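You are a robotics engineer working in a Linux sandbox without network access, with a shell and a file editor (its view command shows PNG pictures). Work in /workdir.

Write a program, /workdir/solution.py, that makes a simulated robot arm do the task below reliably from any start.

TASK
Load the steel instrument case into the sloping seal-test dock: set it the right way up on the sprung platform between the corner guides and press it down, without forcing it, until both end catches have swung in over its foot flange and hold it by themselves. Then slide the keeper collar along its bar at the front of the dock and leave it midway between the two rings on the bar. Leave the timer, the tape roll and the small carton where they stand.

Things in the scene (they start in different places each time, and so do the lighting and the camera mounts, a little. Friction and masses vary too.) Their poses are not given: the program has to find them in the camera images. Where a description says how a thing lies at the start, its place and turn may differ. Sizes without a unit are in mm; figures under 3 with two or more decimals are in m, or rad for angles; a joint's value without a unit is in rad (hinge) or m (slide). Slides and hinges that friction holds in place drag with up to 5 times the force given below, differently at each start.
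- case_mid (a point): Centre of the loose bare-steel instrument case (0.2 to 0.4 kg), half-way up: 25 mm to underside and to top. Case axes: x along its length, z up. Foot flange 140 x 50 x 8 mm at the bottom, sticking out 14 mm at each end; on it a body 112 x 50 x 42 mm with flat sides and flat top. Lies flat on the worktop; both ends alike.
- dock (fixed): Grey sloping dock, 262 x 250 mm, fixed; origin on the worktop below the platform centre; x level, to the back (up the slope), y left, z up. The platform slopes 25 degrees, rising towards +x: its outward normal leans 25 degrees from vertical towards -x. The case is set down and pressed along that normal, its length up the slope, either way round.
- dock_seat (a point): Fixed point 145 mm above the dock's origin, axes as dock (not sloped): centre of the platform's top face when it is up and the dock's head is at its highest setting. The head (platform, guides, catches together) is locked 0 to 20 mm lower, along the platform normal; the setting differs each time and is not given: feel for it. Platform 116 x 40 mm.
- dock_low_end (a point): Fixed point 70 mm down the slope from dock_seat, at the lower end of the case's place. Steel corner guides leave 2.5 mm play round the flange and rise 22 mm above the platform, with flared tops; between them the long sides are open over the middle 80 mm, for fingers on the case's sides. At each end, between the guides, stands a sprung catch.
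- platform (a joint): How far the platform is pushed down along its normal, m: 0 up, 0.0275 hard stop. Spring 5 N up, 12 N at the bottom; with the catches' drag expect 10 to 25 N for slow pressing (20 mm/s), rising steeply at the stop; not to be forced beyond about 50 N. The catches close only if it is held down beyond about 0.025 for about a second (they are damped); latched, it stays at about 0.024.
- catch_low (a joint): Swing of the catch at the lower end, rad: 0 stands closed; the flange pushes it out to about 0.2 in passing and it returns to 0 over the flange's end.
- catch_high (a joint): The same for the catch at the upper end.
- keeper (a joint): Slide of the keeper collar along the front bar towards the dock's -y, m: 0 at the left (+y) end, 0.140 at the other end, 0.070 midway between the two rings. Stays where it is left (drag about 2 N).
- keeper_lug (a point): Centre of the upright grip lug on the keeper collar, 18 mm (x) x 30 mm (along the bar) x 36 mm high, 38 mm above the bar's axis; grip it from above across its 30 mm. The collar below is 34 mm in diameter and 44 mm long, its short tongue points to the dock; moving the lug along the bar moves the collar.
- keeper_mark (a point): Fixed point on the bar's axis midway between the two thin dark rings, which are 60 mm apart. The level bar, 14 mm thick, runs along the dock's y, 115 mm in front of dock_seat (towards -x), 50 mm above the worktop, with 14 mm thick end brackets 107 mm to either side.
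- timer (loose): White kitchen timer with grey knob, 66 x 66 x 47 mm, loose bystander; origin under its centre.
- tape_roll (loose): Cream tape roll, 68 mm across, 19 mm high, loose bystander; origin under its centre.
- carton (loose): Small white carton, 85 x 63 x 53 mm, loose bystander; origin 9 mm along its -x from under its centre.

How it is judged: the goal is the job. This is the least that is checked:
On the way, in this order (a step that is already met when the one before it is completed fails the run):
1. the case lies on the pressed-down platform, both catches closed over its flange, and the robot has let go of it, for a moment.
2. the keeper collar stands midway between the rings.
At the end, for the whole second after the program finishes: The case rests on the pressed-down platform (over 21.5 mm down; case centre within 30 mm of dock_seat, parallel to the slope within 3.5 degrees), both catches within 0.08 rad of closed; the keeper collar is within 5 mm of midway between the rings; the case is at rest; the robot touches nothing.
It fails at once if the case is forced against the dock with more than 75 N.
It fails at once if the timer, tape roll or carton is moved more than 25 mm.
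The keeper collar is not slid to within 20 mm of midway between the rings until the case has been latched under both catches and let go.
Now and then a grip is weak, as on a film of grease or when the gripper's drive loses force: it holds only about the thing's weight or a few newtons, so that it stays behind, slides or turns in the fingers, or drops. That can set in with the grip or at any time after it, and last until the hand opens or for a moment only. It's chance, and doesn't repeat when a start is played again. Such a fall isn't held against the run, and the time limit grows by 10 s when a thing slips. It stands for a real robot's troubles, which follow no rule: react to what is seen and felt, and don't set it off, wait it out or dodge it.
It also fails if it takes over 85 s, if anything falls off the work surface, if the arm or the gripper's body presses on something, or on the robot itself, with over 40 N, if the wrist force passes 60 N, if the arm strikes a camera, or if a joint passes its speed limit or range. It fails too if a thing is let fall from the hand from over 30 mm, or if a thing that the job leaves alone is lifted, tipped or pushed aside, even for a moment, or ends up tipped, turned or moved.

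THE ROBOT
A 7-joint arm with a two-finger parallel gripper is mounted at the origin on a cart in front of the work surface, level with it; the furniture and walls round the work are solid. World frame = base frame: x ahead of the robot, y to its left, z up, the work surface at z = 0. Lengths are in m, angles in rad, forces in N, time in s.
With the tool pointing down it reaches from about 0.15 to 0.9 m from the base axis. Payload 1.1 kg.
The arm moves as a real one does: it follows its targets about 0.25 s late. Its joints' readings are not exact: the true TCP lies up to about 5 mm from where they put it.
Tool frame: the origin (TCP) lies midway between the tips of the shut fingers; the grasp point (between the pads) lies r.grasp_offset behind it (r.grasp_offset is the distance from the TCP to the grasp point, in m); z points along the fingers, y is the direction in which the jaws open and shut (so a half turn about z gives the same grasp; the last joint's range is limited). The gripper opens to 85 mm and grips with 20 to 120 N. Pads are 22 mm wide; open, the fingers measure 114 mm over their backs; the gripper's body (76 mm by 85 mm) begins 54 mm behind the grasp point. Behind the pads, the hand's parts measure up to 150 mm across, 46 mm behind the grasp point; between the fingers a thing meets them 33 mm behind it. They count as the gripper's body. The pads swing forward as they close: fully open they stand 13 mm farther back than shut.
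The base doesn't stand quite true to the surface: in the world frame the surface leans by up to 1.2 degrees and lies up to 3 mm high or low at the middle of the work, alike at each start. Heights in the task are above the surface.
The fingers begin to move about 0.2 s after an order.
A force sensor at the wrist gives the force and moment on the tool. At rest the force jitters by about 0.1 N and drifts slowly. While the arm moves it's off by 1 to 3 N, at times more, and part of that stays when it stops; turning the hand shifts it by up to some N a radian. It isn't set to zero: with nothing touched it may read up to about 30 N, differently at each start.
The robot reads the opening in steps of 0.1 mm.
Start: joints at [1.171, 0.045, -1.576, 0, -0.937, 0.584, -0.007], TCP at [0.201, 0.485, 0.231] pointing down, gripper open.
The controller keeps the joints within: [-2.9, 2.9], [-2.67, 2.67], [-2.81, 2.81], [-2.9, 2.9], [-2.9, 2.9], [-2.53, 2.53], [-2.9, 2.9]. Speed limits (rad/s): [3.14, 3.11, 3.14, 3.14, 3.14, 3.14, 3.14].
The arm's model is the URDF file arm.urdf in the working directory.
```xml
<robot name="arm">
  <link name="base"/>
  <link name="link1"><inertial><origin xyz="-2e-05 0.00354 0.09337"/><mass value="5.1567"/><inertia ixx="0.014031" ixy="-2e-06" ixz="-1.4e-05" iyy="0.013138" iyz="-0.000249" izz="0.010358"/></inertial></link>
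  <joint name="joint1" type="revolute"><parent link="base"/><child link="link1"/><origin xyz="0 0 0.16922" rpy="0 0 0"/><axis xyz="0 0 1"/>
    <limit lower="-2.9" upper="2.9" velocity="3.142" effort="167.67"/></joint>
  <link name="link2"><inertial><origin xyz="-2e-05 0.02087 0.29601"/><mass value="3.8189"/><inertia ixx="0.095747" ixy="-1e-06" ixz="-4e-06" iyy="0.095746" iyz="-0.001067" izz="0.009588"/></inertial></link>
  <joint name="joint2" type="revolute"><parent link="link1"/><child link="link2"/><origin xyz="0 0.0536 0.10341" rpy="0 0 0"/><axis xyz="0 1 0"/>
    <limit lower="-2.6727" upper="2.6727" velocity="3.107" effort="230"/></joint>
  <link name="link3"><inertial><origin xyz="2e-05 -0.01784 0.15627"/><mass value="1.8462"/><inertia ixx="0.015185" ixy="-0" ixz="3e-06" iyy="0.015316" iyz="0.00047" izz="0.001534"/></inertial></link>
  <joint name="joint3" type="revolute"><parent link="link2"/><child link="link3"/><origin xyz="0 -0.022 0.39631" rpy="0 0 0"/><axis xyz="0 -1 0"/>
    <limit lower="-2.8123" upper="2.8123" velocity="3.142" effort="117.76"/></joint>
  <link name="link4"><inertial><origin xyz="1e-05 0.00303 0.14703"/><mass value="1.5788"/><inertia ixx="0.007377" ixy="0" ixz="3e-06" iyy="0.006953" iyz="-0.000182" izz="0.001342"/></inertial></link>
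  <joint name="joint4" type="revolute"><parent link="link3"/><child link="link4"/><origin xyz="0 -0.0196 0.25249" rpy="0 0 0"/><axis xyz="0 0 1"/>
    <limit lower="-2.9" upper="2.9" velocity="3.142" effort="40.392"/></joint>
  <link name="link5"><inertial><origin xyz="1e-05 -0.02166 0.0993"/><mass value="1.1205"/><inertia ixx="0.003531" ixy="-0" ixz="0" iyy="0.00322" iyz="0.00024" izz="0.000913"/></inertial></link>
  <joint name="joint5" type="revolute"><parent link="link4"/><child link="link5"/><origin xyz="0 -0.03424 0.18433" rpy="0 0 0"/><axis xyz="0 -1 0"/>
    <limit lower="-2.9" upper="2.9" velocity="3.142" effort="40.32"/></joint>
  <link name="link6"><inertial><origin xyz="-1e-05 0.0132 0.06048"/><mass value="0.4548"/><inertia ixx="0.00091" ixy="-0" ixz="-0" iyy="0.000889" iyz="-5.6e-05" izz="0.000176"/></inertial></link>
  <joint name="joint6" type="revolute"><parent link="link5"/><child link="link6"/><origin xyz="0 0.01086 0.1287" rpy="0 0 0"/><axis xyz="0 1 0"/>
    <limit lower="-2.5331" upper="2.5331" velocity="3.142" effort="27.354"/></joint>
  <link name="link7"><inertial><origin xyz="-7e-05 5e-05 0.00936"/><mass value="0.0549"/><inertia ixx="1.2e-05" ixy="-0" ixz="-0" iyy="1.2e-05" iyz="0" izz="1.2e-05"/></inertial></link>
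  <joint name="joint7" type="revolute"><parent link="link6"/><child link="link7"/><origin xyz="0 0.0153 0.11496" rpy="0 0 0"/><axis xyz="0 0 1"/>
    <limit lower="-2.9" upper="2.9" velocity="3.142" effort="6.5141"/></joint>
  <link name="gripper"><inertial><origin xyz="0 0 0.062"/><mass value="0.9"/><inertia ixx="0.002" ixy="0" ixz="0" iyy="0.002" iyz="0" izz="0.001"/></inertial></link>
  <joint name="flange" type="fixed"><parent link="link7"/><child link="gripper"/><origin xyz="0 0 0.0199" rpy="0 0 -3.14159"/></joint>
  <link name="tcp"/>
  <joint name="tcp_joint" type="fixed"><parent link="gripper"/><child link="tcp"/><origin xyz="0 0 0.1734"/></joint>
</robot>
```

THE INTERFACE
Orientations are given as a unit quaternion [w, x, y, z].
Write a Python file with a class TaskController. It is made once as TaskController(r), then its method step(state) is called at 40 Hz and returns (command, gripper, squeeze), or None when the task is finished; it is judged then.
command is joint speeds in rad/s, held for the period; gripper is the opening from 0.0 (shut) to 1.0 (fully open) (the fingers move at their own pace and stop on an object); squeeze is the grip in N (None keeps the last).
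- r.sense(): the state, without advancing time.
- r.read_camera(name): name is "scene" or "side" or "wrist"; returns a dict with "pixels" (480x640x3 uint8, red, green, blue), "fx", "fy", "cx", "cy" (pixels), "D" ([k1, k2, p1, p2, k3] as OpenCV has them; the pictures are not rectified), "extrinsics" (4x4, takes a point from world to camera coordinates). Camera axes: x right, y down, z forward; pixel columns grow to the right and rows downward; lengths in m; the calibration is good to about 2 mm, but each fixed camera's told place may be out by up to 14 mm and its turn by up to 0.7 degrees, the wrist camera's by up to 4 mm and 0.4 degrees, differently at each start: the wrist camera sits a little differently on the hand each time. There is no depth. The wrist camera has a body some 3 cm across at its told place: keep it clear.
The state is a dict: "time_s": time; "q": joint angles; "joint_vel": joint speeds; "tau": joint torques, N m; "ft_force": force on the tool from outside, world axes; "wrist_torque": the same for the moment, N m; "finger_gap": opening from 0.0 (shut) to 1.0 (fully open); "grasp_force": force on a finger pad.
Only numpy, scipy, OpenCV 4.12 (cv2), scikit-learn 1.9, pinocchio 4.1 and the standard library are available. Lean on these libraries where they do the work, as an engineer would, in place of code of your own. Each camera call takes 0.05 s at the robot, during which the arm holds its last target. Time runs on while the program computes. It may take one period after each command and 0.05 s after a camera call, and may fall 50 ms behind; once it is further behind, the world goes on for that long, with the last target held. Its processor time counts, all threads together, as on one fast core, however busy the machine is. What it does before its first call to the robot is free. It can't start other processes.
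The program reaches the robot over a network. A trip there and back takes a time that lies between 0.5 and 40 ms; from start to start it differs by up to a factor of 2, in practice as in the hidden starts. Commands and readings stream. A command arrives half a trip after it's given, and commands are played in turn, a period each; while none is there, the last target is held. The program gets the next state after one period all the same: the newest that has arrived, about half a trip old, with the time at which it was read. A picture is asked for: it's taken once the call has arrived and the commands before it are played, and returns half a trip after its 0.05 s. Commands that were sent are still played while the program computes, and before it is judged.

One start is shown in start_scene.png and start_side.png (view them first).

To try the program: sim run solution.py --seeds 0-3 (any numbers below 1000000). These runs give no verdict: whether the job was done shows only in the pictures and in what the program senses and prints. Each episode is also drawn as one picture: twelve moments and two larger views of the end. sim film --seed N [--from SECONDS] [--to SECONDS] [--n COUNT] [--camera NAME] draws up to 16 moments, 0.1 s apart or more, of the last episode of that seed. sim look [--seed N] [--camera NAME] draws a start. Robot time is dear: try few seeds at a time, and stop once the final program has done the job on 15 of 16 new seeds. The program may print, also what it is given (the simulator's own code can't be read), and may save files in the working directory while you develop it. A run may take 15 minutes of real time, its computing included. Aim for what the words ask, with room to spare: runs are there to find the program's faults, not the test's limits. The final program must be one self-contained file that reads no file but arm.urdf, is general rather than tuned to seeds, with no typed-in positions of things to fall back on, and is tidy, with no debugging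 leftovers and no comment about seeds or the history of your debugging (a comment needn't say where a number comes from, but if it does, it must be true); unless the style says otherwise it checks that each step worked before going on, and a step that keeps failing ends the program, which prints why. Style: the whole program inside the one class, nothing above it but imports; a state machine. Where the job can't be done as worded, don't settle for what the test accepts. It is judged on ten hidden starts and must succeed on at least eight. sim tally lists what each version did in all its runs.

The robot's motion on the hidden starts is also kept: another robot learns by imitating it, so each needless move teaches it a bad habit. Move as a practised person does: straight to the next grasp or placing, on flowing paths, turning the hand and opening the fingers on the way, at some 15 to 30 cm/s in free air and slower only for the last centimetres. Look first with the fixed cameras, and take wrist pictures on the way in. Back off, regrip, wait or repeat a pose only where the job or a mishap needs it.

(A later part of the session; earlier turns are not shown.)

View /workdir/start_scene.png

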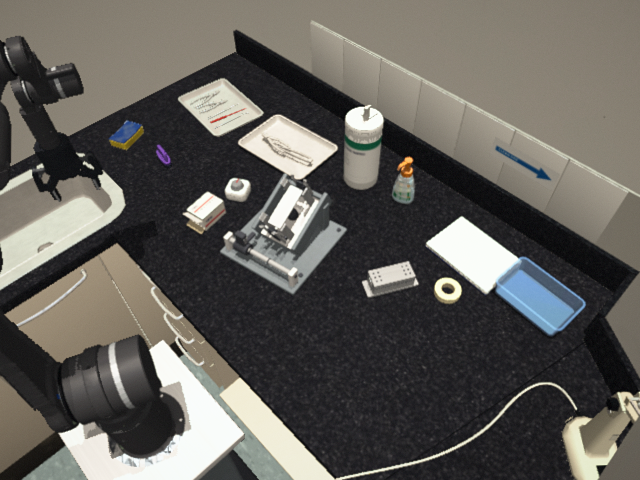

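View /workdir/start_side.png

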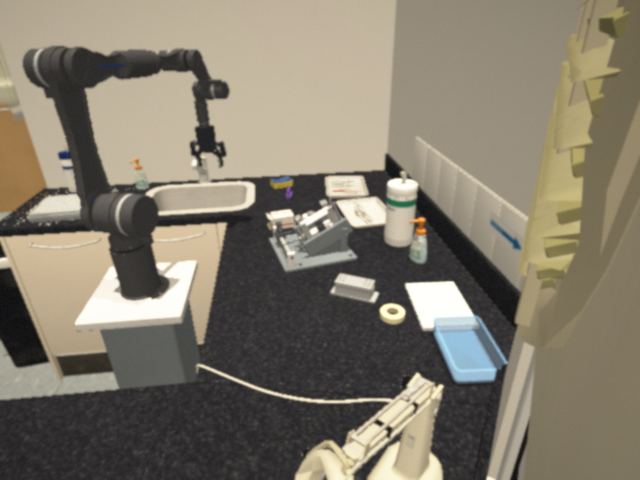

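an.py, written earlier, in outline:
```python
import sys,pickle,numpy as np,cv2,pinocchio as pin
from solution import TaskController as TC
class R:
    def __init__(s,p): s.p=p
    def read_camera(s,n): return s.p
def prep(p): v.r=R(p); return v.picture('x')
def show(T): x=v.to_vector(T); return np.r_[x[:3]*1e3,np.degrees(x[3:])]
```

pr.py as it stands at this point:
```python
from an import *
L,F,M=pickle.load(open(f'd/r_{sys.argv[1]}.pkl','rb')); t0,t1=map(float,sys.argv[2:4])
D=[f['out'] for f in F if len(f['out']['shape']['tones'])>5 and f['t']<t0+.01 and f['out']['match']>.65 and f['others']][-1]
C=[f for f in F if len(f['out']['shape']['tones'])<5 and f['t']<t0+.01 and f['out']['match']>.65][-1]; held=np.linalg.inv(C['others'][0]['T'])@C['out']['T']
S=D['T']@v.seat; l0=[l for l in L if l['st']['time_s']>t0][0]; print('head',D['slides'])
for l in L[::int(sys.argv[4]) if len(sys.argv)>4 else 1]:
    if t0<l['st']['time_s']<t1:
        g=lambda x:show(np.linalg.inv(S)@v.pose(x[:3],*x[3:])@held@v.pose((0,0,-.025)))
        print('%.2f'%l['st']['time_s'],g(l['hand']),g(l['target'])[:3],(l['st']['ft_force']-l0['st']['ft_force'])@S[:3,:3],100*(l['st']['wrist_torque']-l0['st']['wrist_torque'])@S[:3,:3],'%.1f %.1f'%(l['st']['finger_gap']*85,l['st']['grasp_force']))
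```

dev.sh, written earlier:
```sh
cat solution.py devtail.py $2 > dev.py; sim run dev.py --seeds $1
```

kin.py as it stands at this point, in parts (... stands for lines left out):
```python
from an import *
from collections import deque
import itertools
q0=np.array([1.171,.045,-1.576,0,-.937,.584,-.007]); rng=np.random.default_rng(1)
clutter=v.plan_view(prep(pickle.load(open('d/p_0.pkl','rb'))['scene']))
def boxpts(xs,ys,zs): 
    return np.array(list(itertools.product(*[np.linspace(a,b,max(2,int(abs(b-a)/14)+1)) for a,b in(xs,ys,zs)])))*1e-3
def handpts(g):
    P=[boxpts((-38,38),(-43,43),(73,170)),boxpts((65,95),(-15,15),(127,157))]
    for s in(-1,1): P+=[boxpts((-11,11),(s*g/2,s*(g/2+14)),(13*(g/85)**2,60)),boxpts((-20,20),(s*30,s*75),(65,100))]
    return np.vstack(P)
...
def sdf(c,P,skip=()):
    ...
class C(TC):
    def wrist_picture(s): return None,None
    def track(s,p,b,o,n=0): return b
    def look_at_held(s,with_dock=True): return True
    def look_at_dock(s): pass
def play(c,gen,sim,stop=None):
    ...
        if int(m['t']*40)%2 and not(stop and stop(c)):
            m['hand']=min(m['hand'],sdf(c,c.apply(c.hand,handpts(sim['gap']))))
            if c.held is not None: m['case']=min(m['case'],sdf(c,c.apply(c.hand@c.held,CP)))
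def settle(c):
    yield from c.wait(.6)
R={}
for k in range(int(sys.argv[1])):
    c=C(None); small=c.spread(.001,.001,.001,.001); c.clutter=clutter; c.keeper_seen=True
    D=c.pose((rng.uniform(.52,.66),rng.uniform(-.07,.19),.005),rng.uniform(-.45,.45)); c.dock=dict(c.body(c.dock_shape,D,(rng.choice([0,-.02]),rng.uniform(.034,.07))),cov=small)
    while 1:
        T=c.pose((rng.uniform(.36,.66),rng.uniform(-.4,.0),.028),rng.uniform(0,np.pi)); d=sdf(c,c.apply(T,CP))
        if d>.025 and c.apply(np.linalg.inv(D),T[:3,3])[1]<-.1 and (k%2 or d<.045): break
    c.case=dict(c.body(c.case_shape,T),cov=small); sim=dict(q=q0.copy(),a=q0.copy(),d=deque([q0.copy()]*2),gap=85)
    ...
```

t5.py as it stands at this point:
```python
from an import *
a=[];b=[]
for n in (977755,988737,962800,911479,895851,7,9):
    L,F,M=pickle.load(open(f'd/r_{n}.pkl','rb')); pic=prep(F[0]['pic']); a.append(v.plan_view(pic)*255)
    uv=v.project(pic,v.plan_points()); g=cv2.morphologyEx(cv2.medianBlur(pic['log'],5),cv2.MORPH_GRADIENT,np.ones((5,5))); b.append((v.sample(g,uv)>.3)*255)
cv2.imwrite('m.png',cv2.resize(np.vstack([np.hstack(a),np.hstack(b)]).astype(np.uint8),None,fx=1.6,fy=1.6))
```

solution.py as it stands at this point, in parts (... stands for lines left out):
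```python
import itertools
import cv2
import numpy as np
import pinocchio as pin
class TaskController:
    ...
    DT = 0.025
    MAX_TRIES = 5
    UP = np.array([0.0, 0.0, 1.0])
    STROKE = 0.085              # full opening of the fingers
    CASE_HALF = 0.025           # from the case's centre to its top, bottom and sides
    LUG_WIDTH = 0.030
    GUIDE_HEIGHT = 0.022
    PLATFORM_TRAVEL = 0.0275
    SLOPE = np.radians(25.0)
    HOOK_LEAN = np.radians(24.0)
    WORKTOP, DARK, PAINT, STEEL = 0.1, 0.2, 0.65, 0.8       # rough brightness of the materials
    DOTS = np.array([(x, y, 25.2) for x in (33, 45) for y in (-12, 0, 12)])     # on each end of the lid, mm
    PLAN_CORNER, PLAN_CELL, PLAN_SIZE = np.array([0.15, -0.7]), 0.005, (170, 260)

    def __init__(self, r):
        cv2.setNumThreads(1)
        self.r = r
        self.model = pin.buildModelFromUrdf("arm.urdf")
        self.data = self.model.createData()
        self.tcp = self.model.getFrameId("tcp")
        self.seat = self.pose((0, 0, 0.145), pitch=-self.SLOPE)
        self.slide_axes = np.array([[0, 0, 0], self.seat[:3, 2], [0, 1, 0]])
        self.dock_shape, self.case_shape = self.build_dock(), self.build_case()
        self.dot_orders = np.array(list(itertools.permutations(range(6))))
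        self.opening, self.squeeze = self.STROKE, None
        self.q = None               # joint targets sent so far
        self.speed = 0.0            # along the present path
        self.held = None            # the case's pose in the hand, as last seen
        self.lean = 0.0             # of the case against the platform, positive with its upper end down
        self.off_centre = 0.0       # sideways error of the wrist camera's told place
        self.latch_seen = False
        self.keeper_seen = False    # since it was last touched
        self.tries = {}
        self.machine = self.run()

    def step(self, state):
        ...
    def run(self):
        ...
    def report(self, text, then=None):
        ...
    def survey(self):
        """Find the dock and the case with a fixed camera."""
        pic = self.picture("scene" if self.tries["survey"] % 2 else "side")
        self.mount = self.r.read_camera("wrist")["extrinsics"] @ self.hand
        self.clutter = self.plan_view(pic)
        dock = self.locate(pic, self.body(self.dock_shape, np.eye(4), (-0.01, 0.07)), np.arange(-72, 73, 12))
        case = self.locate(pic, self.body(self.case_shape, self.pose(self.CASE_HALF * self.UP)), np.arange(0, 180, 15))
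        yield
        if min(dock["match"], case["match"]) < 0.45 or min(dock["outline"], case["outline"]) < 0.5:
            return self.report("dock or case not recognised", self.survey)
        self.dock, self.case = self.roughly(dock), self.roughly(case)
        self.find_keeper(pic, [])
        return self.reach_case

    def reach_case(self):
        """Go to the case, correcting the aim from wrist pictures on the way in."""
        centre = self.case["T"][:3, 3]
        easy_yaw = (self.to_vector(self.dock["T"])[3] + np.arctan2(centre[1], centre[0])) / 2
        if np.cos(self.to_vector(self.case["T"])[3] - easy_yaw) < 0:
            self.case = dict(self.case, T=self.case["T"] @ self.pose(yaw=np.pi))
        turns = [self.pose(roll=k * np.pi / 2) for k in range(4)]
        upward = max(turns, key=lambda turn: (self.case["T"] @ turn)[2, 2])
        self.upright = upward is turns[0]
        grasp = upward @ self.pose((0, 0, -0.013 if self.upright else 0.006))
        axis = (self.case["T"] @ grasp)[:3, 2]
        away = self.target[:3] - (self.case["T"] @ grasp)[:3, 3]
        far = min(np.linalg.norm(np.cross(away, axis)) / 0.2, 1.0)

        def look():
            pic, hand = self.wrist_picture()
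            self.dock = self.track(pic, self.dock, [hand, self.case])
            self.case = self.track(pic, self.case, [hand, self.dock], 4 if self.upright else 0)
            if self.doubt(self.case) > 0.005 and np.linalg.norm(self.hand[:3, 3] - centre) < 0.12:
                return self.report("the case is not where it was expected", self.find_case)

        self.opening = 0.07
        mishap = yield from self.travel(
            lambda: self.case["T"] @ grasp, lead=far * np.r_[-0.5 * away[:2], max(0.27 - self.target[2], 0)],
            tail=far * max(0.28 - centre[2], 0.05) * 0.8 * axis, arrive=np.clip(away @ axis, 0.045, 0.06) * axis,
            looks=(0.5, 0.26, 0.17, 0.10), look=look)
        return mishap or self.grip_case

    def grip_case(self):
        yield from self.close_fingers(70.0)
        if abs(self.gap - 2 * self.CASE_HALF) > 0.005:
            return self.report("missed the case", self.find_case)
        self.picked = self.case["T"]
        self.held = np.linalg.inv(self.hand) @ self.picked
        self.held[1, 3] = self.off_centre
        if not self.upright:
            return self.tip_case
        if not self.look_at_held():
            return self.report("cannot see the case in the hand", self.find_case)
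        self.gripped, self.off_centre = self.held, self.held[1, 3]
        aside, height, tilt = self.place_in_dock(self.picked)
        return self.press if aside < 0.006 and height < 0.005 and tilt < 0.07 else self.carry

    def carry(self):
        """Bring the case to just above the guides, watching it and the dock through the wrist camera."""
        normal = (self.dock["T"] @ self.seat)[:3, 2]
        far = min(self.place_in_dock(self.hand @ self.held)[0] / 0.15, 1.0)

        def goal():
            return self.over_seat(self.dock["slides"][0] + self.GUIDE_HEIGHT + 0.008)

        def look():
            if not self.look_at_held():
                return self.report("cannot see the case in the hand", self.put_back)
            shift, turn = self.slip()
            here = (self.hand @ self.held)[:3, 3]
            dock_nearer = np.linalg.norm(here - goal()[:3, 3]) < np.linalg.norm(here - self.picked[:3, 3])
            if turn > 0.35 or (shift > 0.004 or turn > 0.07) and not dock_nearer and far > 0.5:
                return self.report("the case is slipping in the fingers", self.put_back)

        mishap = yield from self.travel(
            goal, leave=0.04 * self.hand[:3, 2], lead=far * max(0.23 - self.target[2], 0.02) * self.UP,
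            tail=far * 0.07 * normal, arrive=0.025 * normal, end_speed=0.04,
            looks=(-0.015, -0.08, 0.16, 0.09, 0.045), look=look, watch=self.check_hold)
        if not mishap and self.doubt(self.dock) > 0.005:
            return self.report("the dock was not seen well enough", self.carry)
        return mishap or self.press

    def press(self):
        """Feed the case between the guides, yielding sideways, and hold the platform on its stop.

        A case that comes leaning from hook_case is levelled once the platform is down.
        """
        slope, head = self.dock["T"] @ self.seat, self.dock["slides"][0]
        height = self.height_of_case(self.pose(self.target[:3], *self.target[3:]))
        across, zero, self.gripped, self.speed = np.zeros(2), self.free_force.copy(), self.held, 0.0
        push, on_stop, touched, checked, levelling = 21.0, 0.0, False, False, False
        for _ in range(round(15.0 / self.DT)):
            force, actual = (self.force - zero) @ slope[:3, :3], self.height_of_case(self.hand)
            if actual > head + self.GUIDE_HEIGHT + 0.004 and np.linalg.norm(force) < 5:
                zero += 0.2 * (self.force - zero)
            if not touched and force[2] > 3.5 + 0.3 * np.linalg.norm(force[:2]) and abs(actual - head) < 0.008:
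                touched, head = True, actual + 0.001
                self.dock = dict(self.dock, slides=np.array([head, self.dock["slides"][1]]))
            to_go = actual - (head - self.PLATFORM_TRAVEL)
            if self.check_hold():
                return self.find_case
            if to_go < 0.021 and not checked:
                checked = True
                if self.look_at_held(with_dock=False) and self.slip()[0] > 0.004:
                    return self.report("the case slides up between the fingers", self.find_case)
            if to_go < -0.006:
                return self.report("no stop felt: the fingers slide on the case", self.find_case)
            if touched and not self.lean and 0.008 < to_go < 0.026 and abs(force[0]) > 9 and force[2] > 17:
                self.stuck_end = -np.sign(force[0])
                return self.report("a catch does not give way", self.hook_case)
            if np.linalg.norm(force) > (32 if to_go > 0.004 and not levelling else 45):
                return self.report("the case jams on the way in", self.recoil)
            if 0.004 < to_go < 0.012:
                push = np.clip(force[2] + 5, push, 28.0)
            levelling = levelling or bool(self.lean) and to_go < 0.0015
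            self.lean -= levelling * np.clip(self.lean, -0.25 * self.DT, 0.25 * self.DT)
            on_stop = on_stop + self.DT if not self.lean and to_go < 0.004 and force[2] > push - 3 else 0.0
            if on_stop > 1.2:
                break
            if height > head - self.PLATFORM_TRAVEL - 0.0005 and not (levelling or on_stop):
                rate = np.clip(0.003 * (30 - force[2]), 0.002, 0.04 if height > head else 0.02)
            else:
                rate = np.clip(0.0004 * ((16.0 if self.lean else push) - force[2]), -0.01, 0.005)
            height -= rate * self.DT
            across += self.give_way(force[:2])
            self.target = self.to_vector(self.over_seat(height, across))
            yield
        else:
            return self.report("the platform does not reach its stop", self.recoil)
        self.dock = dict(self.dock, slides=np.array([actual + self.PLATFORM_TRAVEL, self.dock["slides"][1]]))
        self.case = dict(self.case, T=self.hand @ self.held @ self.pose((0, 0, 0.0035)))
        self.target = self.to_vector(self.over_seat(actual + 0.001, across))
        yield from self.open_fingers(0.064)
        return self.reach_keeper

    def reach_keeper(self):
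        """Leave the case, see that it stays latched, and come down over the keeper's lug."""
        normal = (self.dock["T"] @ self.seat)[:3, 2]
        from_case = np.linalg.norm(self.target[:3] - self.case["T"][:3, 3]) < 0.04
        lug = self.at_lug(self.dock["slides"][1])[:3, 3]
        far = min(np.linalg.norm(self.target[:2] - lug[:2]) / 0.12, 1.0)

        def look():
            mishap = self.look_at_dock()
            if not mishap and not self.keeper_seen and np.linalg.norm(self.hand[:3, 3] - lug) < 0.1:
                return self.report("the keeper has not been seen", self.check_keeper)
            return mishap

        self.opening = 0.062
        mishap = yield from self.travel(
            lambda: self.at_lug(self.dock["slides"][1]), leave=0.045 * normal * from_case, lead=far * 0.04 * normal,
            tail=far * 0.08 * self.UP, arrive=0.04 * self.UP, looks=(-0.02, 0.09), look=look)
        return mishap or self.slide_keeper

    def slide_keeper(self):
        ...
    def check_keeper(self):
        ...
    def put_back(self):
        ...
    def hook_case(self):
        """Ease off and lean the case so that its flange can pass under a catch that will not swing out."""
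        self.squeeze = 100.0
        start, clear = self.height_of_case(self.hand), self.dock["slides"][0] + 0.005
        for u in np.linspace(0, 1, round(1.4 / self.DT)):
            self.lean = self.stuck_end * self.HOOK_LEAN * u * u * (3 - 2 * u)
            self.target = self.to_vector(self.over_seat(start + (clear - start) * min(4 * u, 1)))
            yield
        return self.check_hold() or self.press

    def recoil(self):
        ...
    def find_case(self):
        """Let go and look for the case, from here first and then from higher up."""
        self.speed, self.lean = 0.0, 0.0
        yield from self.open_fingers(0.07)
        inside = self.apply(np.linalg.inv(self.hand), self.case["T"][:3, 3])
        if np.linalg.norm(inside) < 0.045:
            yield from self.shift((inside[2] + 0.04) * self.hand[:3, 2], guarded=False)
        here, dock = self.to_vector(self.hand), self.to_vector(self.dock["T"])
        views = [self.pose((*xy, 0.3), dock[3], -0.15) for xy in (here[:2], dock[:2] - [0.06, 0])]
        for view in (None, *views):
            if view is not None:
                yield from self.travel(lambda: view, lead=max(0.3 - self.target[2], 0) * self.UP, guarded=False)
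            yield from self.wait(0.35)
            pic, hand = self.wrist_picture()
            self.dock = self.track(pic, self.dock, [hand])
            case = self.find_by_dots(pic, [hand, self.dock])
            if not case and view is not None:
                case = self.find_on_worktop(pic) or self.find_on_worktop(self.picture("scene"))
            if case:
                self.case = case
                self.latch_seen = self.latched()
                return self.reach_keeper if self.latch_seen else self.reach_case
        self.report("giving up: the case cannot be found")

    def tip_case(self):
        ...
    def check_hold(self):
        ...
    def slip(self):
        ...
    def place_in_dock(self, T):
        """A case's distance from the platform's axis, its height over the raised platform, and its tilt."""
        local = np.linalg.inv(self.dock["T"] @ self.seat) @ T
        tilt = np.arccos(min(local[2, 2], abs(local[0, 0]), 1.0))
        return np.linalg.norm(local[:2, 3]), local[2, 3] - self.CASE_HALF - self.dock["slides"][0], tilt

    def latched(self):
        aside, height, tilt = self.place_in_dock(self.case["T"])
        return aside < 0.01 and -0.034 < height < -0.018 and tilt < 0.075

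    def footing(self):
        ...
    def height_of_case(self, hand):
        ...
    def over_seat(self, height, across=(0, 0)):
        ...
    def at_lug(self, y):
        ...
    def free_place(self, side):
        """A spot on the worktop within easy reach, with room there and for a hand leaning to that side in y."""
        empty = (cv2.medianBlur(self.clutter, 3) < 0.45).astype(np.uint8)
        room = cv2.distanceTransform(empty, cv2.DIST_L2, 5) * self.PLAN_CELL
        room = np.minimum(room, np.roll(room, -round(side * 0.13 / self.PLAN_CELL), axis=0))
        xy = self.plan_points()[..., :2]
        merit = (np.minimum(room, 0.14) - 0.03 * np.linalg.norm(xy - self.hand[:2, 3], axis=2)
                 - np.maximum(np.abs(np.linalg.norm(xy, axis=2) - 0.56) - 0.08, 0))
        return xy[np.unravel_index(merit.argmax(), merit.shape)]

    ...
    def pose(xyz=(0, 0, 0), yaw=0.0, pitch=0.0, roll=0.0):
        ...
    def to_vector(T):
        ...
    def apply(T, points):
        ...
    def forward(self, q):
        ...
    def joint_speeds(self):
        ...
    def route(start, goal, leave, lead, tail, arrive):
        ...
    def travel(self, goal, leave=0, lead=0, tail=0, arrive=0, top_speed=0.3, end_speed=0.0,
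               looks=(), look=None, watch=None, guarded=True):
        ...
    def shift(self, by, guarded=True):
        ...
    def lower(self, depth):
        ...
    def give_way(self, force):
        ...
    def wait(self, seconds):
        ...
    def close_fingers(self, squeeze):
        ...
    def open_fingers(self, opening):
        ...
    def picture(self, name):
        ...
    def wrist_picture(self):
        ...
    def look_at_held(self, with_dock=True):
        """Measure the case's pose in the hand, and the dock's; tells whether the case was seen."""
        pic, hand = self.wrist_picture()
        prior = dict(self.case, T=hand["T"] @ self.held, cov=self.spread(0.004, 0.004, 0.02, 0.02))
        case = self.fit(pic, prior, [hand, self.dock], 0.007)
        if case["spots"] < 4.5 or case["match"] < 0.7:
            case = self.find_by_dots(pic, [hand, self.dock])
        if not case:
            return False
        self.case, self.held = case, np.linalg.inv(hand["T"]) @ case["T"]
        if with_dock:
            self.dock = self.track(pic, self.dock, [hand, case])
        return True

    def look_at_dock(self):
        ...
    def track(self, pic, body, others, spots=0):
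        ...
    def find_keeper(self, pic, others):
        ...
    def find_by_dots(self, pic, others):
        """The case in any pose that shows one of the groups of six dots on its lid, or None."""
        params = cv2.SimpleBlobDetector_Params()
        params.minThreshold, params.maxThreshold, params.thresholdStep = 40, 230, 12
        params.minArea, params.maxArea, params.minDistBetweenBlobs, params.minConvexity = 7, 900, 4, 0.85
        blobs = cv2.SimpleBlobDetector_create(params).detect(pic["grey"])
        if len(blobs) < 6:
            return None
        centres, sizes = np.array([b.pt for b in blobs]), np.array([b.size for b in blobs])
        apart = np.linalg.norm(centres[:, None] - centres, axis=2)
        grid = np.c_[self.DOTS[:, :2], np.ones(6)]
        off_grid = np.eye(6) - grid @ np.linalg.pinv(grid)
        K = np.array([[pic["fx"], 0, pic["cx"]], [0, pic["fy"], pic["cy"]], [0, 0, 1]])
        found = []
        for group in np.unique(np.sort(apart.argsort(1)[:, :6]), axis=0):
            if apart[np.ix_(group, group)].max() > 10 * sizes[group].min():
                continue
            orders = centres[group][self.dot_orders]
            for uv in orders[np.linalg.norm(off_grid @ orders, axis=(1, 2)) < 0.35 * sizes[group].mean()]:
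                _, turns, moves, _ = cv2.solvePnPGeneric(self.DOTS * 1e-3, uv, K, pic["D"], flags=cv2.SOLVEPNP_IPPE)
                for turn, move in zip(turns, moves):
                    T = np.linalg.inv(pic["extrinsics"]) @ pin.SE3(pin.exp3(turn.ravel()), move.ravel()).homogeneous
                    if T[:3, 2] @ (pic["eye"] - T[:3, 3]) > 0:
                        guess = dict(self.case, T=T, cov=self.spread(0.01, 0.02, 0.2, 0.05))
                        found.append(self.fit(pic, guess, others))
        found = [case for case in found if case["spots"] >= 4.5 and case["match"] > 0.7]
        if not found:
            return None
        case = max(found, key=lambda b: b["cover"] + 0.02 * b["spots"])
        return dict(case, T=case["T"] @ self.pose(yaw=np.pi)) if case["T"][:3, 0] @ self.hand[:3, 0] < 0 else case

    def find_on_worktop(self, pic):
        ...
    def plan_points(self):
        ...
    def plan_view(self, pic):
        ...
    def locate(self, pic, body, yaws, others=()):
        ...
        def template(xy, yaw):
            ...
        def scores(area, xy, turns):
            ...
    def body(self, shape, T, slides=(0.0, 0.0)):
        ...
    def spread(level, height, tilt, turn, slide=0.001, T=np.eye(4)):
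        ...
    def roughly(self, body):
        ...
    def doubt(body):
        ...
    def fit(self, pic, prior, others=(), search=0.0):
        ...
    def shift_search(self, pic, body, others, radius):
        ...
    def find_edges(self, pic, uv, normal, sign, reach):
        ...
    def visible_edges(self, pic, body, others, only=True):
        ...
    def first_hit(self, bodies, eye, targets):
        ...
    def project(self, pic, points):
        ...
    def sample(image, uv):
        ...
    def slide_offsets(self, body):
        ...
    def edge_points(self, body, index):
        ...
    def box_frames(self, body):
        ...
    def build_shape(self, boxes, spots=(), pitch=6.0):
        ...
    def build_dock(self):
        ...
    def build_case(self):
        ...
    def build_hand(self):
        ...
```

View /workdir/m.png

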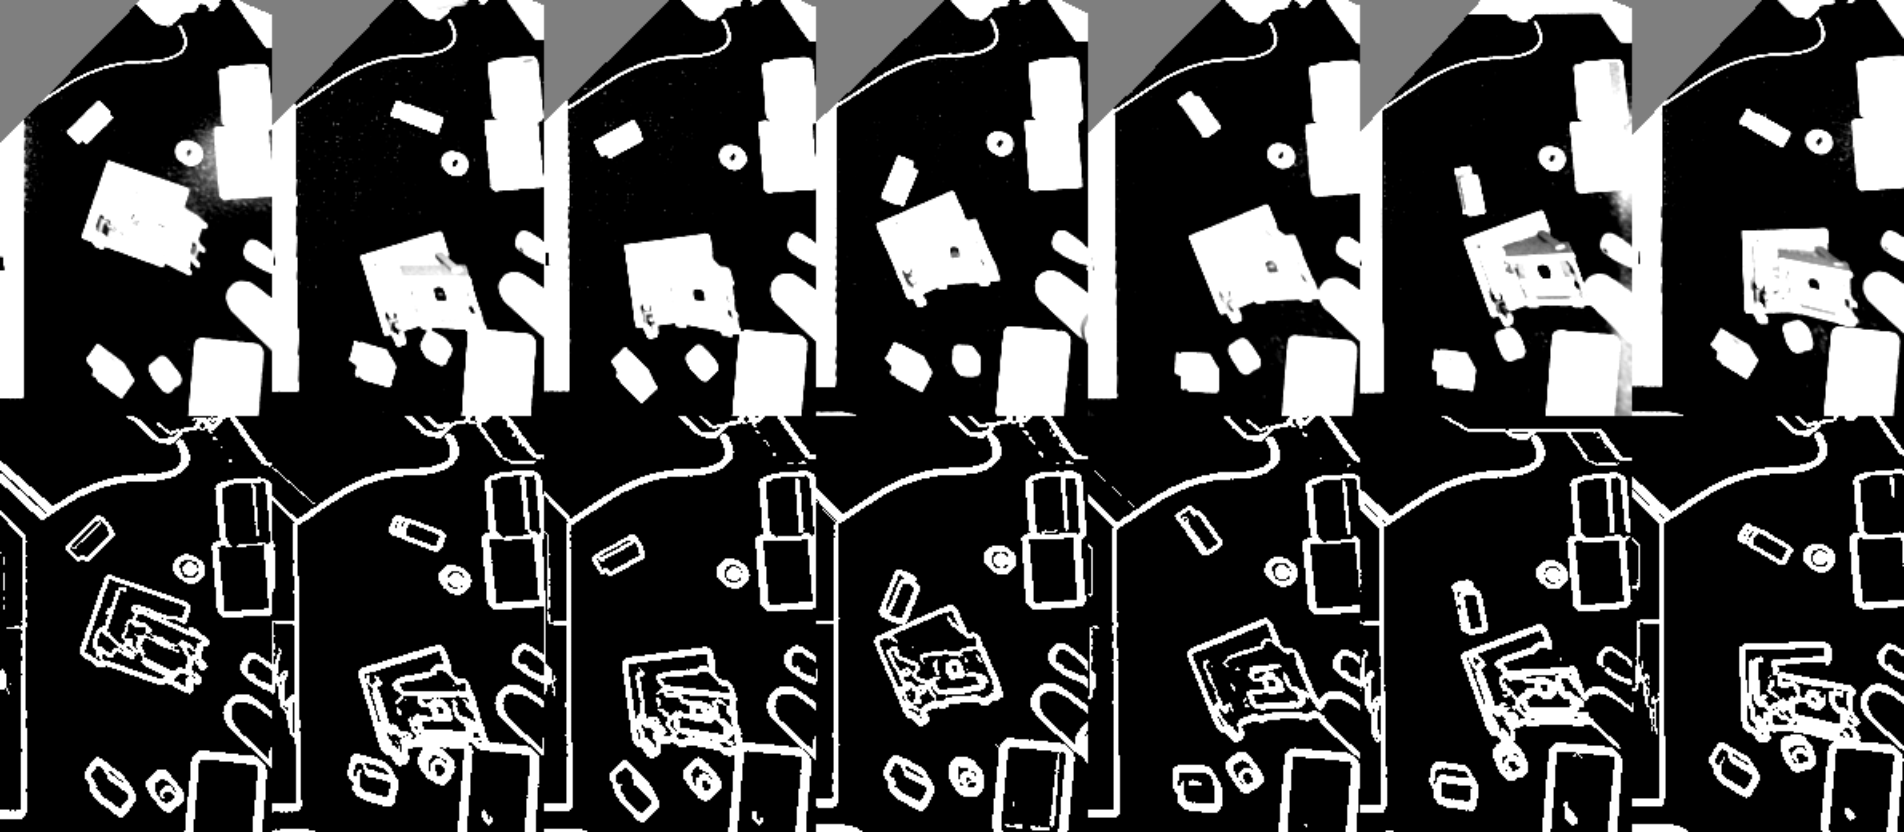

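```bash
cd /workdir; python - <<'E'
s=open('solution.py').read()
def rep(a,b):
    global s
    assert a in s,a; s=s.replace(a,b)
i=s.index('    def press(self):'); j=s.index('    def reach_keeper')
s=s[:i]+'''    def press(self):
        """Feed the case between the guides, feel for the platform, and hold that on its stop.

        A case that comes leaning from hook_case is levelled once the platform is down.
        """
        slope = self.dock["T"] @ self.seat
        height = self.height_of_case(self.pose(self.target[:3], *self.target[3:]))
        across, zero, self.gripped, self.speed = np.zeros(2), self.free_force.copy(), self.held, 0.0
        feeling, push, on_stop, checked, levelling = self.head is None, 21.0, 0.0, False, False
        for _ in range(round(15.0 / self.DT)):
            force, actual = (self.force - zero) @ slope[:3, :3], self.height_of_case(self.hand)
            if actual > self.GUIDE_HEIGHT and np.linalg.norm(force) < 5:
                zero += 0.2 * (self.force - zero)
            if feeling and force[2] < 2:
                self.head = None
            elif self.head is None and actual < 0.004 and force[2] > 3.5 + 0.4 * np.linalg.norm(force[:2]):
                self.head = actual + 0.001
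            head = max(min(actual, 0), self.LOWEST_HEAD) if self.head is None else self.head
            to_go = actual - (head - self.PLATFORM_TRAVEL)
            under_catches = to_go < 0.008

            if self.check_hold():
                return self.find_case
            if to_go < 0.021 and not checked:
                checked = True
                if self.look_at_held(with_dock=False) and self.slip()[0] > 0.004:
                    return self.report("the case slides up between the fingers", self.find_case)
            if to_go < -0.007:
                return self.report("no stop felt: the fingers slide on the case", self.find_case)
            if not (self.lean or under_catches) and to_go < 0.026 and abs(force[0]) > 9 and force[2] > 17:
                self.stuck_end = -np.sign(force[0])
                return self.report("a catch does not give way", self.hook_case)
            if np.linalg.norm(force) > (50 if under_catches else 32):
                return self.report("the case jams on the way in", self.recoil)

            if not under_catches and to_go < 0.016:
                push = np.clip(force[2] + 5, push, 27.0)
            levelling = levelling or bool(self.lean) and (to_go < 0.0015 or under_catches and force[2] > push)
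            self.lean -= levelling * np.clip(self.lean, -0.25 * self.DT, 0.25 * self.DT)
            on_stop = on_stop + self.DT if under_catches and not self.lean and force[2] > push - 3 else 0.0
            if on_stop > 1.2:
                break
            if height > head - self.PLATFORM_TRAVEL - 0.0005 and not (levelling or on_stop):
                rate = np.clip(0.003 * (30 - force[2]), 0.002, 0.04 if height > head - 0.012 else 0.02)
            else:
                rate = np.clip(0.0004 * ((16.0 if self.lean else push) - force[2]), -0.01, 0.005)
            height -= rate * self.DT
            if force[2] > push + 2 and under_catches:
                height = max(height, actual - 0.002)
            across += self.give_way(force[:2])
            self.target = self.to_vector(self.over_seat(height, across))
            yield
        else:
            return self.report("the platform does not reach its stop", self.recoil)
        self.stop = actual
        self.dock = dict(self.dock, slides=np.array([actual + self.PLATFORM_TRAVEL, self.dock["slides"][1]]))
        self.case = dict(self.case, T=self.hand @ self.held @ self.pose((0, 0, 0.0035)))
        self.target = self.to_vector(self.over_seat(actual + 0.001, across))
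        yield from self.open_fingers(0.064)
        return self.reach_keeper

'''+s[j:]
rep('''        return self.press if aside < 0.006 and height < 0.005 and tilt < 0.07 else self.carry
''','''        if aside < 0.006 and height < 0.005 and tilt < 0.07:
            self.head = height
            return self.press
        return self.carry
''')
rep('''        far = min(self.place_in_dock(self.hand @ self.held)[0] / 0.15, 1.0)
''','''        far = min(self.place_in_dock(self.hand @ self.held)[0] / 0.15, 1.0)
        self.head = None
''')
rep('self.over_seat(self.dock["slides"][0] + self.GUIDE_HEIGHT + 0.008)','self.over_seat(self.GUIDE_HEIGHT + 0.004)')
rep('tail=far * 0.07 * normal, arrive=0.025 * normal','tail=far * 0.06 * normal, arrive=0.022 * normal')
rep('self.dock["slides"][0] + 0.005','self.head + 0.005')
rep('its height over the raised platform, and its tilt','the height of its underside over dock_seat, its tilt')
rep('local[2, 3] - self.CASE_HALF - self.dock["slides"][0], tilt','local[2, 3] - self.CASE_HALF, tilt')
rep('return aside < 0.01 and -0.034 < height < -0.018 and tilt < 0.075','return self.stop is not None and aside < 0.01 and abs(height - self.stop - 0.0035) < 0.008 and tilt < 0.075')
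rep('''    PLATFORM_TRAVEL = 0.0275
''','''    PLATFORM_TRAVEL = 0.0275
    LOWEST_HEAD = -0.023        # with the error of the dock's measured height
''')
rep('''        self.lean = 0.0   ''','''        self.head = None            # heights over dock_seat, as felt: of the raised platform
        self.stop = None            # and of the platform on its stop
        self.lean = 0.0   ''')
rep('self.pose((0, 0, -0.013 if self.upright else 0.006))','self.pose((0, -self.off_centre, -0.013 if self.upright else 0.001))')
rep('''        self.clutter = self.plan_view(pic)
''','')
rep('''        self.find_keeper(pic, [])
''','''        self.find_keeper(pic, [])
        self.first_look = pic, case
''')
rep('''        empty = (cv2.medianBlur(self.clutter, 3) < 0.45).astype(np.uint8)
        room = cv2.distanceTransform(empty, cv2.DIST_L2, 5) * self.PLAN_CELL
''','''        (pic, case), points = self.first_look, self.plan_points()
        vacated = np.isfinite(self.first_hit([case], pic["eye"], points.reshape(-1, 3))[0]).reshape(points.shape[:2])
        empty = (cv2.medianBlur(self.plan_view(pic), 3) < 0.45) | cv2.dilate(vacated.astype(np.uint8), np.ones((5, 5)))
        room = cv2.distanceTransform(empty, cv2.DIST_L2, 5) * self.PLAN_CELL
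''')
rep('xy = self.plan_points()[..., :2]','xy = points[..., :2]')
rep('- 0.56) - 0.08, 0))','- 0.55) - 0.1, 0))')
rep('''        prior = dict(self.case, T=hand["T"] @ self.held, cov=self.spread(0.004, 0.004, 0.02, 0.02))
        case = self.fit(pic, prior, [hand, self.dock], 0.007)''','''        self.case = dict(self.case, T=hand["T"] @ self.held, cov=self.spread(0.004, 0.004, 0.02, 0.02))
        case = self.fit(pic, self.case, [hand, self.dock], 0.007)''')
rep('''        case = max(found, key=lambda b: b["cover"] + 0.02 * b["spots"])
''','''        expected = self.case["T"][:3, 3]
        case = max(found, key=lambda b: b["cover"] + 0.02 * b["spots"] - np.linalg.norm(b["T"][:3, 3] - expected))
''')
open('solution.py','w').write(s)
k=open('kin.py').read().replace("c.clutter=clutter;","").replace("c.case=dict(c.body(c.case_shape,T),cov=small);","c.case=dict(c.body(c.case_shape,T),cov=small); c.first_look=(pic0,c.case);").replace("clutter=v.plan_view(prep(pickle.load(open('d/p_0.pkl','rb'))['scene']))","pic0=prep(pickle.load(open('d/p_0.pkl','rb'))['scene'])")
open('kin.py','w').write(k)
E
OMP_NUM_THREADS=1 python kin.py 45; python - <<'E'
from an import *
for n in (977755,988737,962800,911479,895851,7,9):
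    L,F,M=pickle.load(open(f'd/r_{n}.pkl','rb')); v.first_look=prep(F[0]['pic']),max([f['out'] for f in F[3:6]],key=lambda b:b['match']); v.hand=v.pose((.35,.05,.03)); print(v.free_place(1.)*1e3,v.free_place(-1.)*1e3)
E
bash dev.sh 15-15 e.py
```

```text
reach {'hand': (0.027, 0.251), 'case': (9.0, 9.0), 'vq': (0.577, 1.01), 'err': (0.0, 0.0), 'low': (0.208, 0.208), 't': (3.075, 4.825), 'q7': (0.122, 1.8)}
carry {'hand': (0.028, 0.074), 'case': (0.022, 0.047), 'vq': (0.57, 2.3), 'err': (0.0, 0.001), 'low': (0.209, 0.209), 't': (1.975, 3.1), 'q7': (0.197, 1.8)}
keeper {'hand': (0.011, 0.011), 'case': (9.0, 9.0), 'vq': (0.453, 0.594), 'err': (0.0, 0.0), 'low': (0.274, 0.274), 't': (1.55, 1.6), 'q7': (0.157, 0.985)}
tip {'hand': (-0.008, 0.182), 'case': (0.002, 0.239), 'vq': (0.843, 2.3), 'err': (0.0, 0.0), 'low': (0.14, 0.14), 't': (5.25, 7.0), 'q7': (0.704, 1.636)}
[ 350. -290.] [350. 290.]
[ 415. -180.] [450. -60.]
[ 400. -210.] [445. -85.]
[ 385. -310.] [ 410. -195.]
[ 395. -220.] [ 440. -110.]
[ 405. -205.] [440. -95.]
[ 400. -215.] [ 440. -110.]
seed 15: ran (29.64 s)
  peaks (forces smoothed over 0.04 s; joint_speed as a share of its limit): {'wrist_N': 29.87, 'joint_speed': 0.44}
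  printed:
      5.8 s  the case is slipping in the fingers
      6.2 s  the case has left the fingers
    head -6.7 keeper 58.5 dock [ 0.593  0.176  0.008 -0.304  0.007  0.021]
     13.8 s  the case slides up between the fingers
    head -5.2 keeper 58.6 dock [ 0.592  0.175  0.009 -0.302  0.012  0.022]
    emulated short press
     17.5 s  the case is not seen to be latched
    head -5.2 keeper 58.4 dock [ 0.592  0.175  0.009 -0.303  0.012  0.022]
     23.3 s  the case is not seen to be latched
     28.3 s  done: case latched, keeper seen -0.9 mm off
    log 18891
seed 15 drawn, picture: /workdir/pics/film_24_15.png
1 run
```

```bash
cd /workdir; python an.py 18891 f | grep -v "m0.[0-4]" | cut -c1-175 | awk 'NR==1||($1>19.4)'; python - <<'E'
from an import *
L,F,M=pickle.load(open('d/r_18891.pkl','rb')); a=[]
for f in F:
    if 23<f['t']<23.5 and len(a)<2:
        im=f['pic']['pixels'][...,::-1].copy(); prep(f['pic']); overlay(f,im); a.append(im)
cv2.imwrite('m.png',cv2.resize(np.hstack(a),None,fx=1.5,fy=1.5))
E
python pr.py 18891 19.6 23.4 6
```

View /workdir/m.png

```text
survey@0.0 reach_case@0.2 grip_case@4.7 carry@5.2 put_back@5.8 find_case@6.2 reach_case@7.4 grip_case@8.3 carry@8.8 press@12.2 find_case@13.8 reach_case@15.3 grip_case@16.2 pr
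19.8 case [589.7 175.2 156.2 -18.  -24.    1.4]  m0.98 s6.0 cpu16 inhand [-0.7  4.  11.1 -0.1  0.2  0.1] indock [-2.   2.8  3.8 -0.1  0.3  0. ]
19.8 dock [592.1 175.1   8.8 -17.3   0.7   1.2] [-5.2 58.4] m0.94 s0.0 cpu7 
20.2 case [593.1 172.9 151.7 -18.2 -24.1   1.8]  m0.95 s6.0 cpu11 inhand [-1.9  4.2 12.8 -0.3  0.4  0.3] indock [-1.   1.3 -1.8 -0.3  0.1  0.3]
23.3 dock [591.  175.7  11.2 -17.3   0.6   1.2] [-20.1  58.4] m0.98 s0.1 cpu8 
23.3 case [599.3 170.2 137.5 -17.8 -24.4   1.3]  m0.66 s6.8 cpu15 inhand [  0.9   6.3 -13.   -0.2   0.1   0.5] indock [ -0.5  -0.  -20.2   0.1  -0.   -0. ]
23.3 case [530.8 192.5 104.7 -17.8 -23.9   1.6]  m0.70 s2.9 cpu15 inhand [-78.3   6.9 -13.   -0.3   0.6   0.9] indock [-79.6   0.1 -20.5   0.1   0.5   0.3]
23.3 case [516.  195.1 168.5 -11.4  57.    8.7]  m0.73 s3.0 cpu11 inhand [-65.4   5.7  51.3  17.9  81.3  21.2] indock [-66.9  -0.5  43.8  14.7  81.3  17.6]
23.3 case [599.4 170.2 137.4 162.2  23.8  -1.4]  m0.65 s6.6 cpu15 inhand [  0.9   6.3 -13.1 179.7  -0.7  -0.6] indock [  -0.5   -0.   -20.3 -179.9   -0.5   -0.1]
23.3 case [556.5 186.9 102.7 169.  -58.3  -8.5]  m0.70 s2.9 cpu12 inhand [ -55.3    9.2  -25.7 -158.6  -82.5  -24.1] indock [ -56.7    2.4  -33.1 -162.4  -82.5  -19.9]
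23.3 case [599.3 170.3 137.5 -17.8 -23.8   1.4]  m0.66 s6.8 cpu12 inhand [  0.9   6.3 -13.   -0.3   0.7   0.6] indock [ -0.5  -0.  -20.2   0.1   0.5   0.1]
23.3 case [584.7 175.6 153.6 -15.7   7.1   6.1]  m0.59 s3.8 cpu12 inhand [-6.6  7.2  8.1  1.7 31.6  6.3] indock [-8.   1.   0.8  1.8 31.4  5.6]
23.3 case [667.7 147.6 173.1 162.3  29.3   0.1]  m0.72 s4.8 cpu11 inhand [ 81.2   5.4 -10.4 179.9   4.8   0.9] indock [  79.8   -0.4  -17.4 -179.7    4.9    1.4]
23.9 dock [591.2 175.2   9.1 -17.3   0.7   1.2] [-20.   58.4] m0.97 s1.0 cpu12 
23.9 case [533.4 192.7 103.9 -18.4 -24.8   4.3]  m0.81 s7.0 cpu8 inhand [-57.4  -7.3 -67.2  -0.7  -3.    2.9] indock [-77.3   1.5 -20.1  -0.4  -0.5   2.7]
23.9 case [512.2 196.6 145.8 -19.4  37.6  -4.4]  m1.00 s6.0 cpu12 inhand [-61.8  -9.1 -20.3  -4.5  59.2  -7.6] indock [-79.6  -0.2  26.9  -5.   61.8  -8.5]
23.9 case [600.2 169.5 135.6 162.2  24.   -1.1]  m1.00 s12.0 cpu11 inhand [ 20.1  -9.1 -63.9 179.9   2.3  -0.1] indock [   0.2   -0.1  -20.3 -179.9   -0.3    0.2]
23.9 case [570.  176.1 100.  160.3 -38.6   4.5]  m0.98 s6.0 cpu12 inhand [-21.8 -12.3 -85.5 174.9 -60.2   8.2] indock [-42.5  -3.5 -39.9 174.3 -62.7   9.1]
23.9 case [600.2 169.5 135.6 -17.8 -24.    1.1]  m1.00 s12.0 cpu16 inhand [ 20.   -9.1 -63.9  -0.1  -2.3   0.1] indock [  0.2  -0.1 -20.3   0.1   0.3  -0.2]
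23.9 case [589.9 167.3 145.8 -18.  -10.4 -11.6]  m0.60 s7.2 cpu11 inhand [ 15.3 -14.1 -50.9  -0.6  11.3 -12.8] indock [ -3.9  -5.   -7.1  -0.4  13.9 -13.1]
23.9 case [667.9 147.4 165.9 162.3  22.7  -0.2]  m0.96 s6.0 cpu12 inhand [ 97.4  -9.6 -62.  179.9   1.    0.8] indock [  77.6   -0.3  -21.9 -179.8   -1.6    1. ]
23.9 case [663.6 146.1 155.3 161.8   8.1   4.9]  m0.96 s6.0 cpu7 inhand [ 90.1 -12.3 -70.6 179.2 -13.6   6.1] indock [ 69.8  -3.  -30.1 179.3 -16.2   6.4]
24.5 dock [589.  176.9   9.5 -17.4   0.8   1.2] [-20.1  58.4] m0.87 s1.4 cpu16 
24.5 case [598.2 171.4 134.4 -17.5 -24.2   1. ]  m0.73 s9.0 cpu16 inhand [ 35.2 -18.3 -79.9   0.2  -4.3  -0.2] indock [ -0.5   0.1 -21.9   0.4   0.   -0.2]
24.9 dock [590.1 174.2   7.5 -17.5   0.7   1.1] [-20.1  58.5] m0.91 s1.8 cpu7 
24.9 case [598.6 169.8 133.6 -17.8 -24.4   0.9]  m0.75 s4.4 cpu12 inhand [100.5 -50.  -54.8   0.1 -12.4  -0.4] indock [ -0.9   0.8 -20.3   0.1  -0.2  -0.2]
24.9 case [598.8 169.8 136.4 162.5  27.5   0. ]  m0.75 s4.4 cpu8 inhand [ 101.3  -49.9  -52.1 -179.5   15.4    1.3] indock [   0.5    0.9  -17.9 -179.5    3.2    1.1]
24.9 case [582.3 155.   99.7 153.6  -8.4  24.1]  m0.69 s4.1 cpu3 inhand [ 82.6 -69.7 -85.2 170.3 -20.1  27.4] indock [-24.7 -18.8 -46.4 169.4 -32.2  29.6]
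28.3 dock [592.2 172.9   9.  -17.5   0.7   1.1] [-20.1   1.8] m0.74 s2.0 cpu16 
28.3 case [600.9 167.9 135.8 -17.6 -24.1   1.1]  m1.00 s6.0 cpu15 inhand [120.4  10.2 -23.5   0.3 -13.2  -0.1] indock [ -0.2   0.4 -19.9   0.3   0.2  -0. ]
head [-0.   0.1]
19.62 [ 23.9 -13.  -94.6  -0.   -2.9  -0.2] [ 23.1 -13.5 -96.9] [0. 0. 0.] [0. 0. 0.] 60.7 0.0
19.77 [ 24.1 -13.1 -95.4  -0.   -2.9  -0.2] [ 27.4 -15.6 -97.7] [-0.5 -0.7  1.5] [-9.6  7.5  0.3] 48.8 75.4
19.99 [ 24.3 -13.2 -96.1  -0.1  -3.   -0.2] [  27.4  -15.6 -103.7] [-1.8  0.2  1.9] [-4.3 28.9  3.2] 49.4 30.9
20.14 [ 26.9 -13.7 -98.8  -0.1  -3.2  -0. ] [  27.3  -15.6 -108.7] [-1.1  1.   2.6] [ 8.2 16.8  0.6] 49.4 26.0
20.38 [  27.8  -14.6 -106.     0.    -3.3   -0.1] [  28.9  -16.1 -113.3] [-2.8  1.2  6.1] [ 8.3 47.8 -0. ] 48.9 79.6
20.52 [  28.3  -15.1 -109.3    0.2   -3.3   -0.2] [  28.9  -16.1 -116.3] [-2.9  0.9  8.2] [20.3 62.7 -2. ] 48.9 80.1
20.68 [  28.7  -15.3 -112.9    0.3   -3.4   -0.3] [  28.9  -16.1 -119.3] [-3.1  0.9  5.7] [35.3 67.2 -0.8] 48.9 79.8
20.82 [  28.8  -15.5 -116.1    0.3   -3.4   -0.3] [  28.9  -16.1 -122.3] [-2.9  1.1  6.3] [35.7 74.3  0.6] 48.9 79.9
20.98 [  28.9  -15.5 -119.     0.3   -3.4   -0.3] [  28.9  -16.1 -124.9] [-3.3  0.6  6.4] [30.  76.4  0.8] 48.9 79.9
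21.12 [  29.   -15.6 -121.8    0.4   -3.4   -0.4] [  28.9  -16.1 -125.6] [-3.6  0.2  7. ] [28.5 79.8  1.6] 48.9 80.0
21.27 [  29.1  -15.6 -123.4    0.3   -3.4   -0.4] [  28.9  -16.1 -126.2] [-5.  -1.2 23.4] [ 14.8 109.2   2.7] 48.9 82.0
21.43 [  29.1  -15.6 -123.5    0.3   -3.4   -0.4] [  28.7  -16.1 -125.3] [-6.3 -2.  28.1] [  2.4 135.4   4.7] 48.9 82.4
21.57 [  29.1  -15.6 -123.5    0.3   -3.4   -0.4] [  28.6  -16.1 -124.8] [-6.5 -2.1 29.2] [  2.5 142.6   5. ] 48.9 82.6
21.73 [  29.1  -15.6 -123.5    0.3   -3.4   -0.4] [  28.4  -16.1 -124.3] [-6.5 -2.  29.1] [  3.1 141.7   8. ] 48.9 82.6
21.88 [  29.1  -15.7 -123.5    0.3   -3.4   -0.4] [  28.2  -16.1 -123.8] [-6.6 -2.  29.2] [  3.  141.2   9.8] 48.9 82.6
22.02 [  29.1  -15.6 -123.5    0.3   -3.4   -0.4] [  28.   -16.1 -123.3] [-6.7 -2.1 29.2] [  3.3 141.1  11.8] 48.9 82.6
22.18 [  29.1  -15.7 -123.5    0.3   -3.4   -0.4] [  27.8  -16.1 -122.8] [-6.6 -2.  29.1] [  2.4 141.8  13.3] 48.9 82.6
22.32 [  29.1  -15.7 -123.5    0.3   -3.4   -0.4] [  27.6  -16.1 -122.3] [-6.5 -2.1 29.1] [  2.8 141.9  15.5] 48.9 82.6
22.48 [  29.2  -15.7 -123.5    0.3   -3.4   -0.4] [  27.4  -16.1 -122.4] [-5.3 -0.8 22.9] [ 22.4 120.1  12.6] 48.9 82.3
22.62 [  29.1  -15.7 -123.4    0.3   -3.4   -0.4] [  27.4  -16.1 -122.4] [-3.4  0.8 18.6] [50.9 84.3 14.1] 48.9 81.7
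22.77 [  28.7  -16.7 -124.2    0.3   -3.4   -0.4] [  27.4  -16.1 -122. ] [-0.1 -0.1 -0.4] [-3.2  2.2  1.5] 58.3 0.0
22.93 [  27.9  -17.5 -124.6    0.3   -3.4   -0.5] [  27.4  -16.1 -110.2] [-0.1 -0.  -0. ] [0.1 2.1 1.7] 64.0 0.0
23.07 [  29.3  -16.4 -120.2    0.3   -3.6   -0.3] [ 27.5 -16.1 -82.6] [ 0.3  0.6 -0.7] [ 2.5 -0.5  1.2] 62.0 0.0
23.23 [  27.3  -18.  -105.     0.4   -3.4   -0.6] [  9.9  -5.8 -48. ] [-0.4  0.3 -1.3] [-0.2 -0.8  0.7] 62.0 0.0
```

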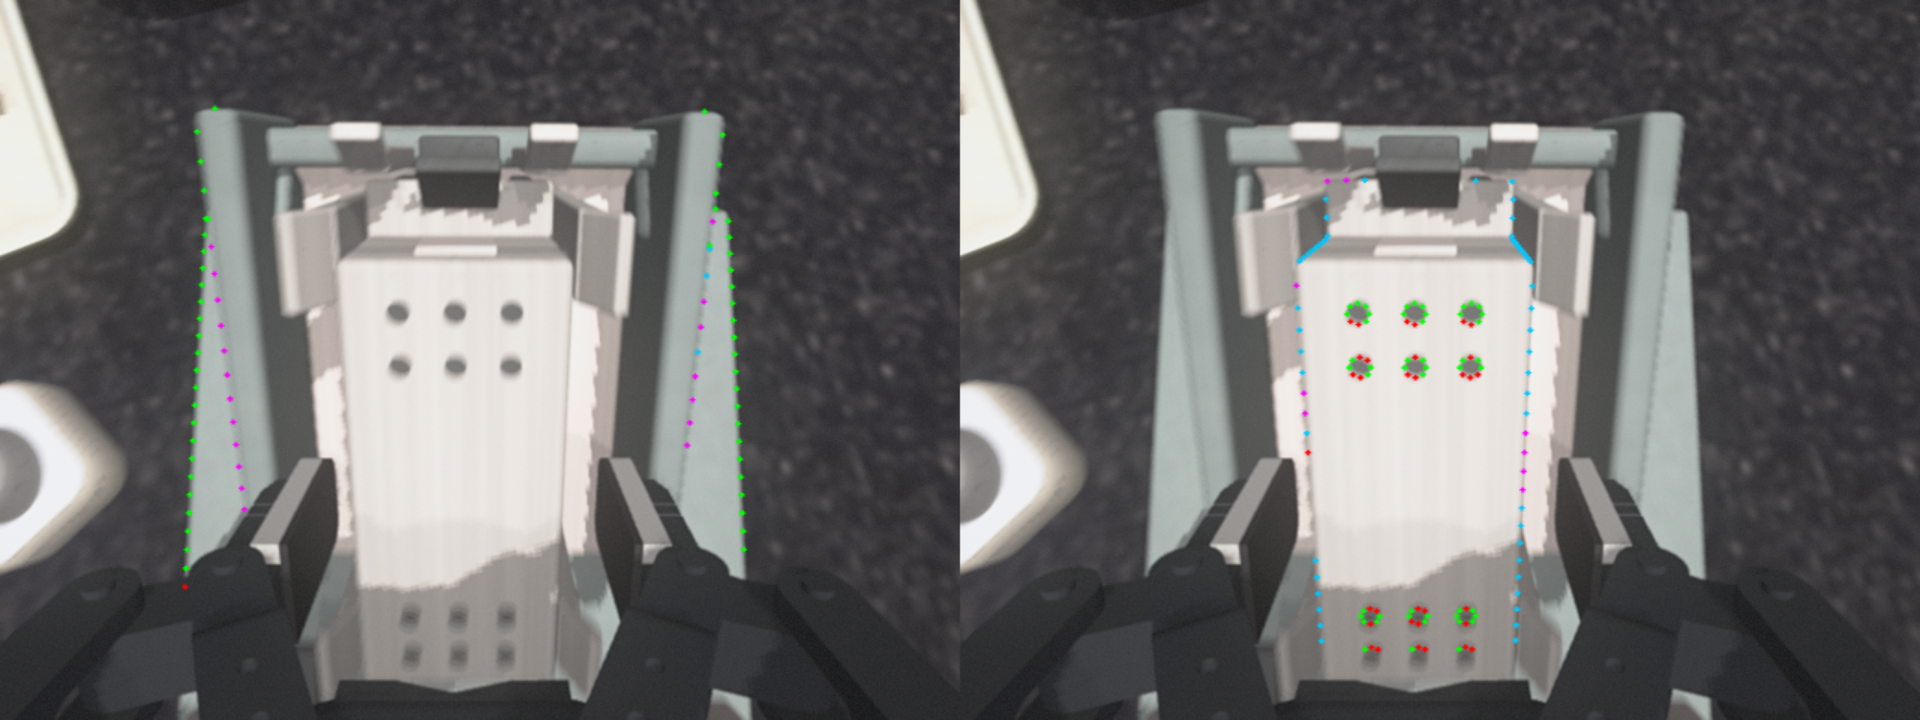

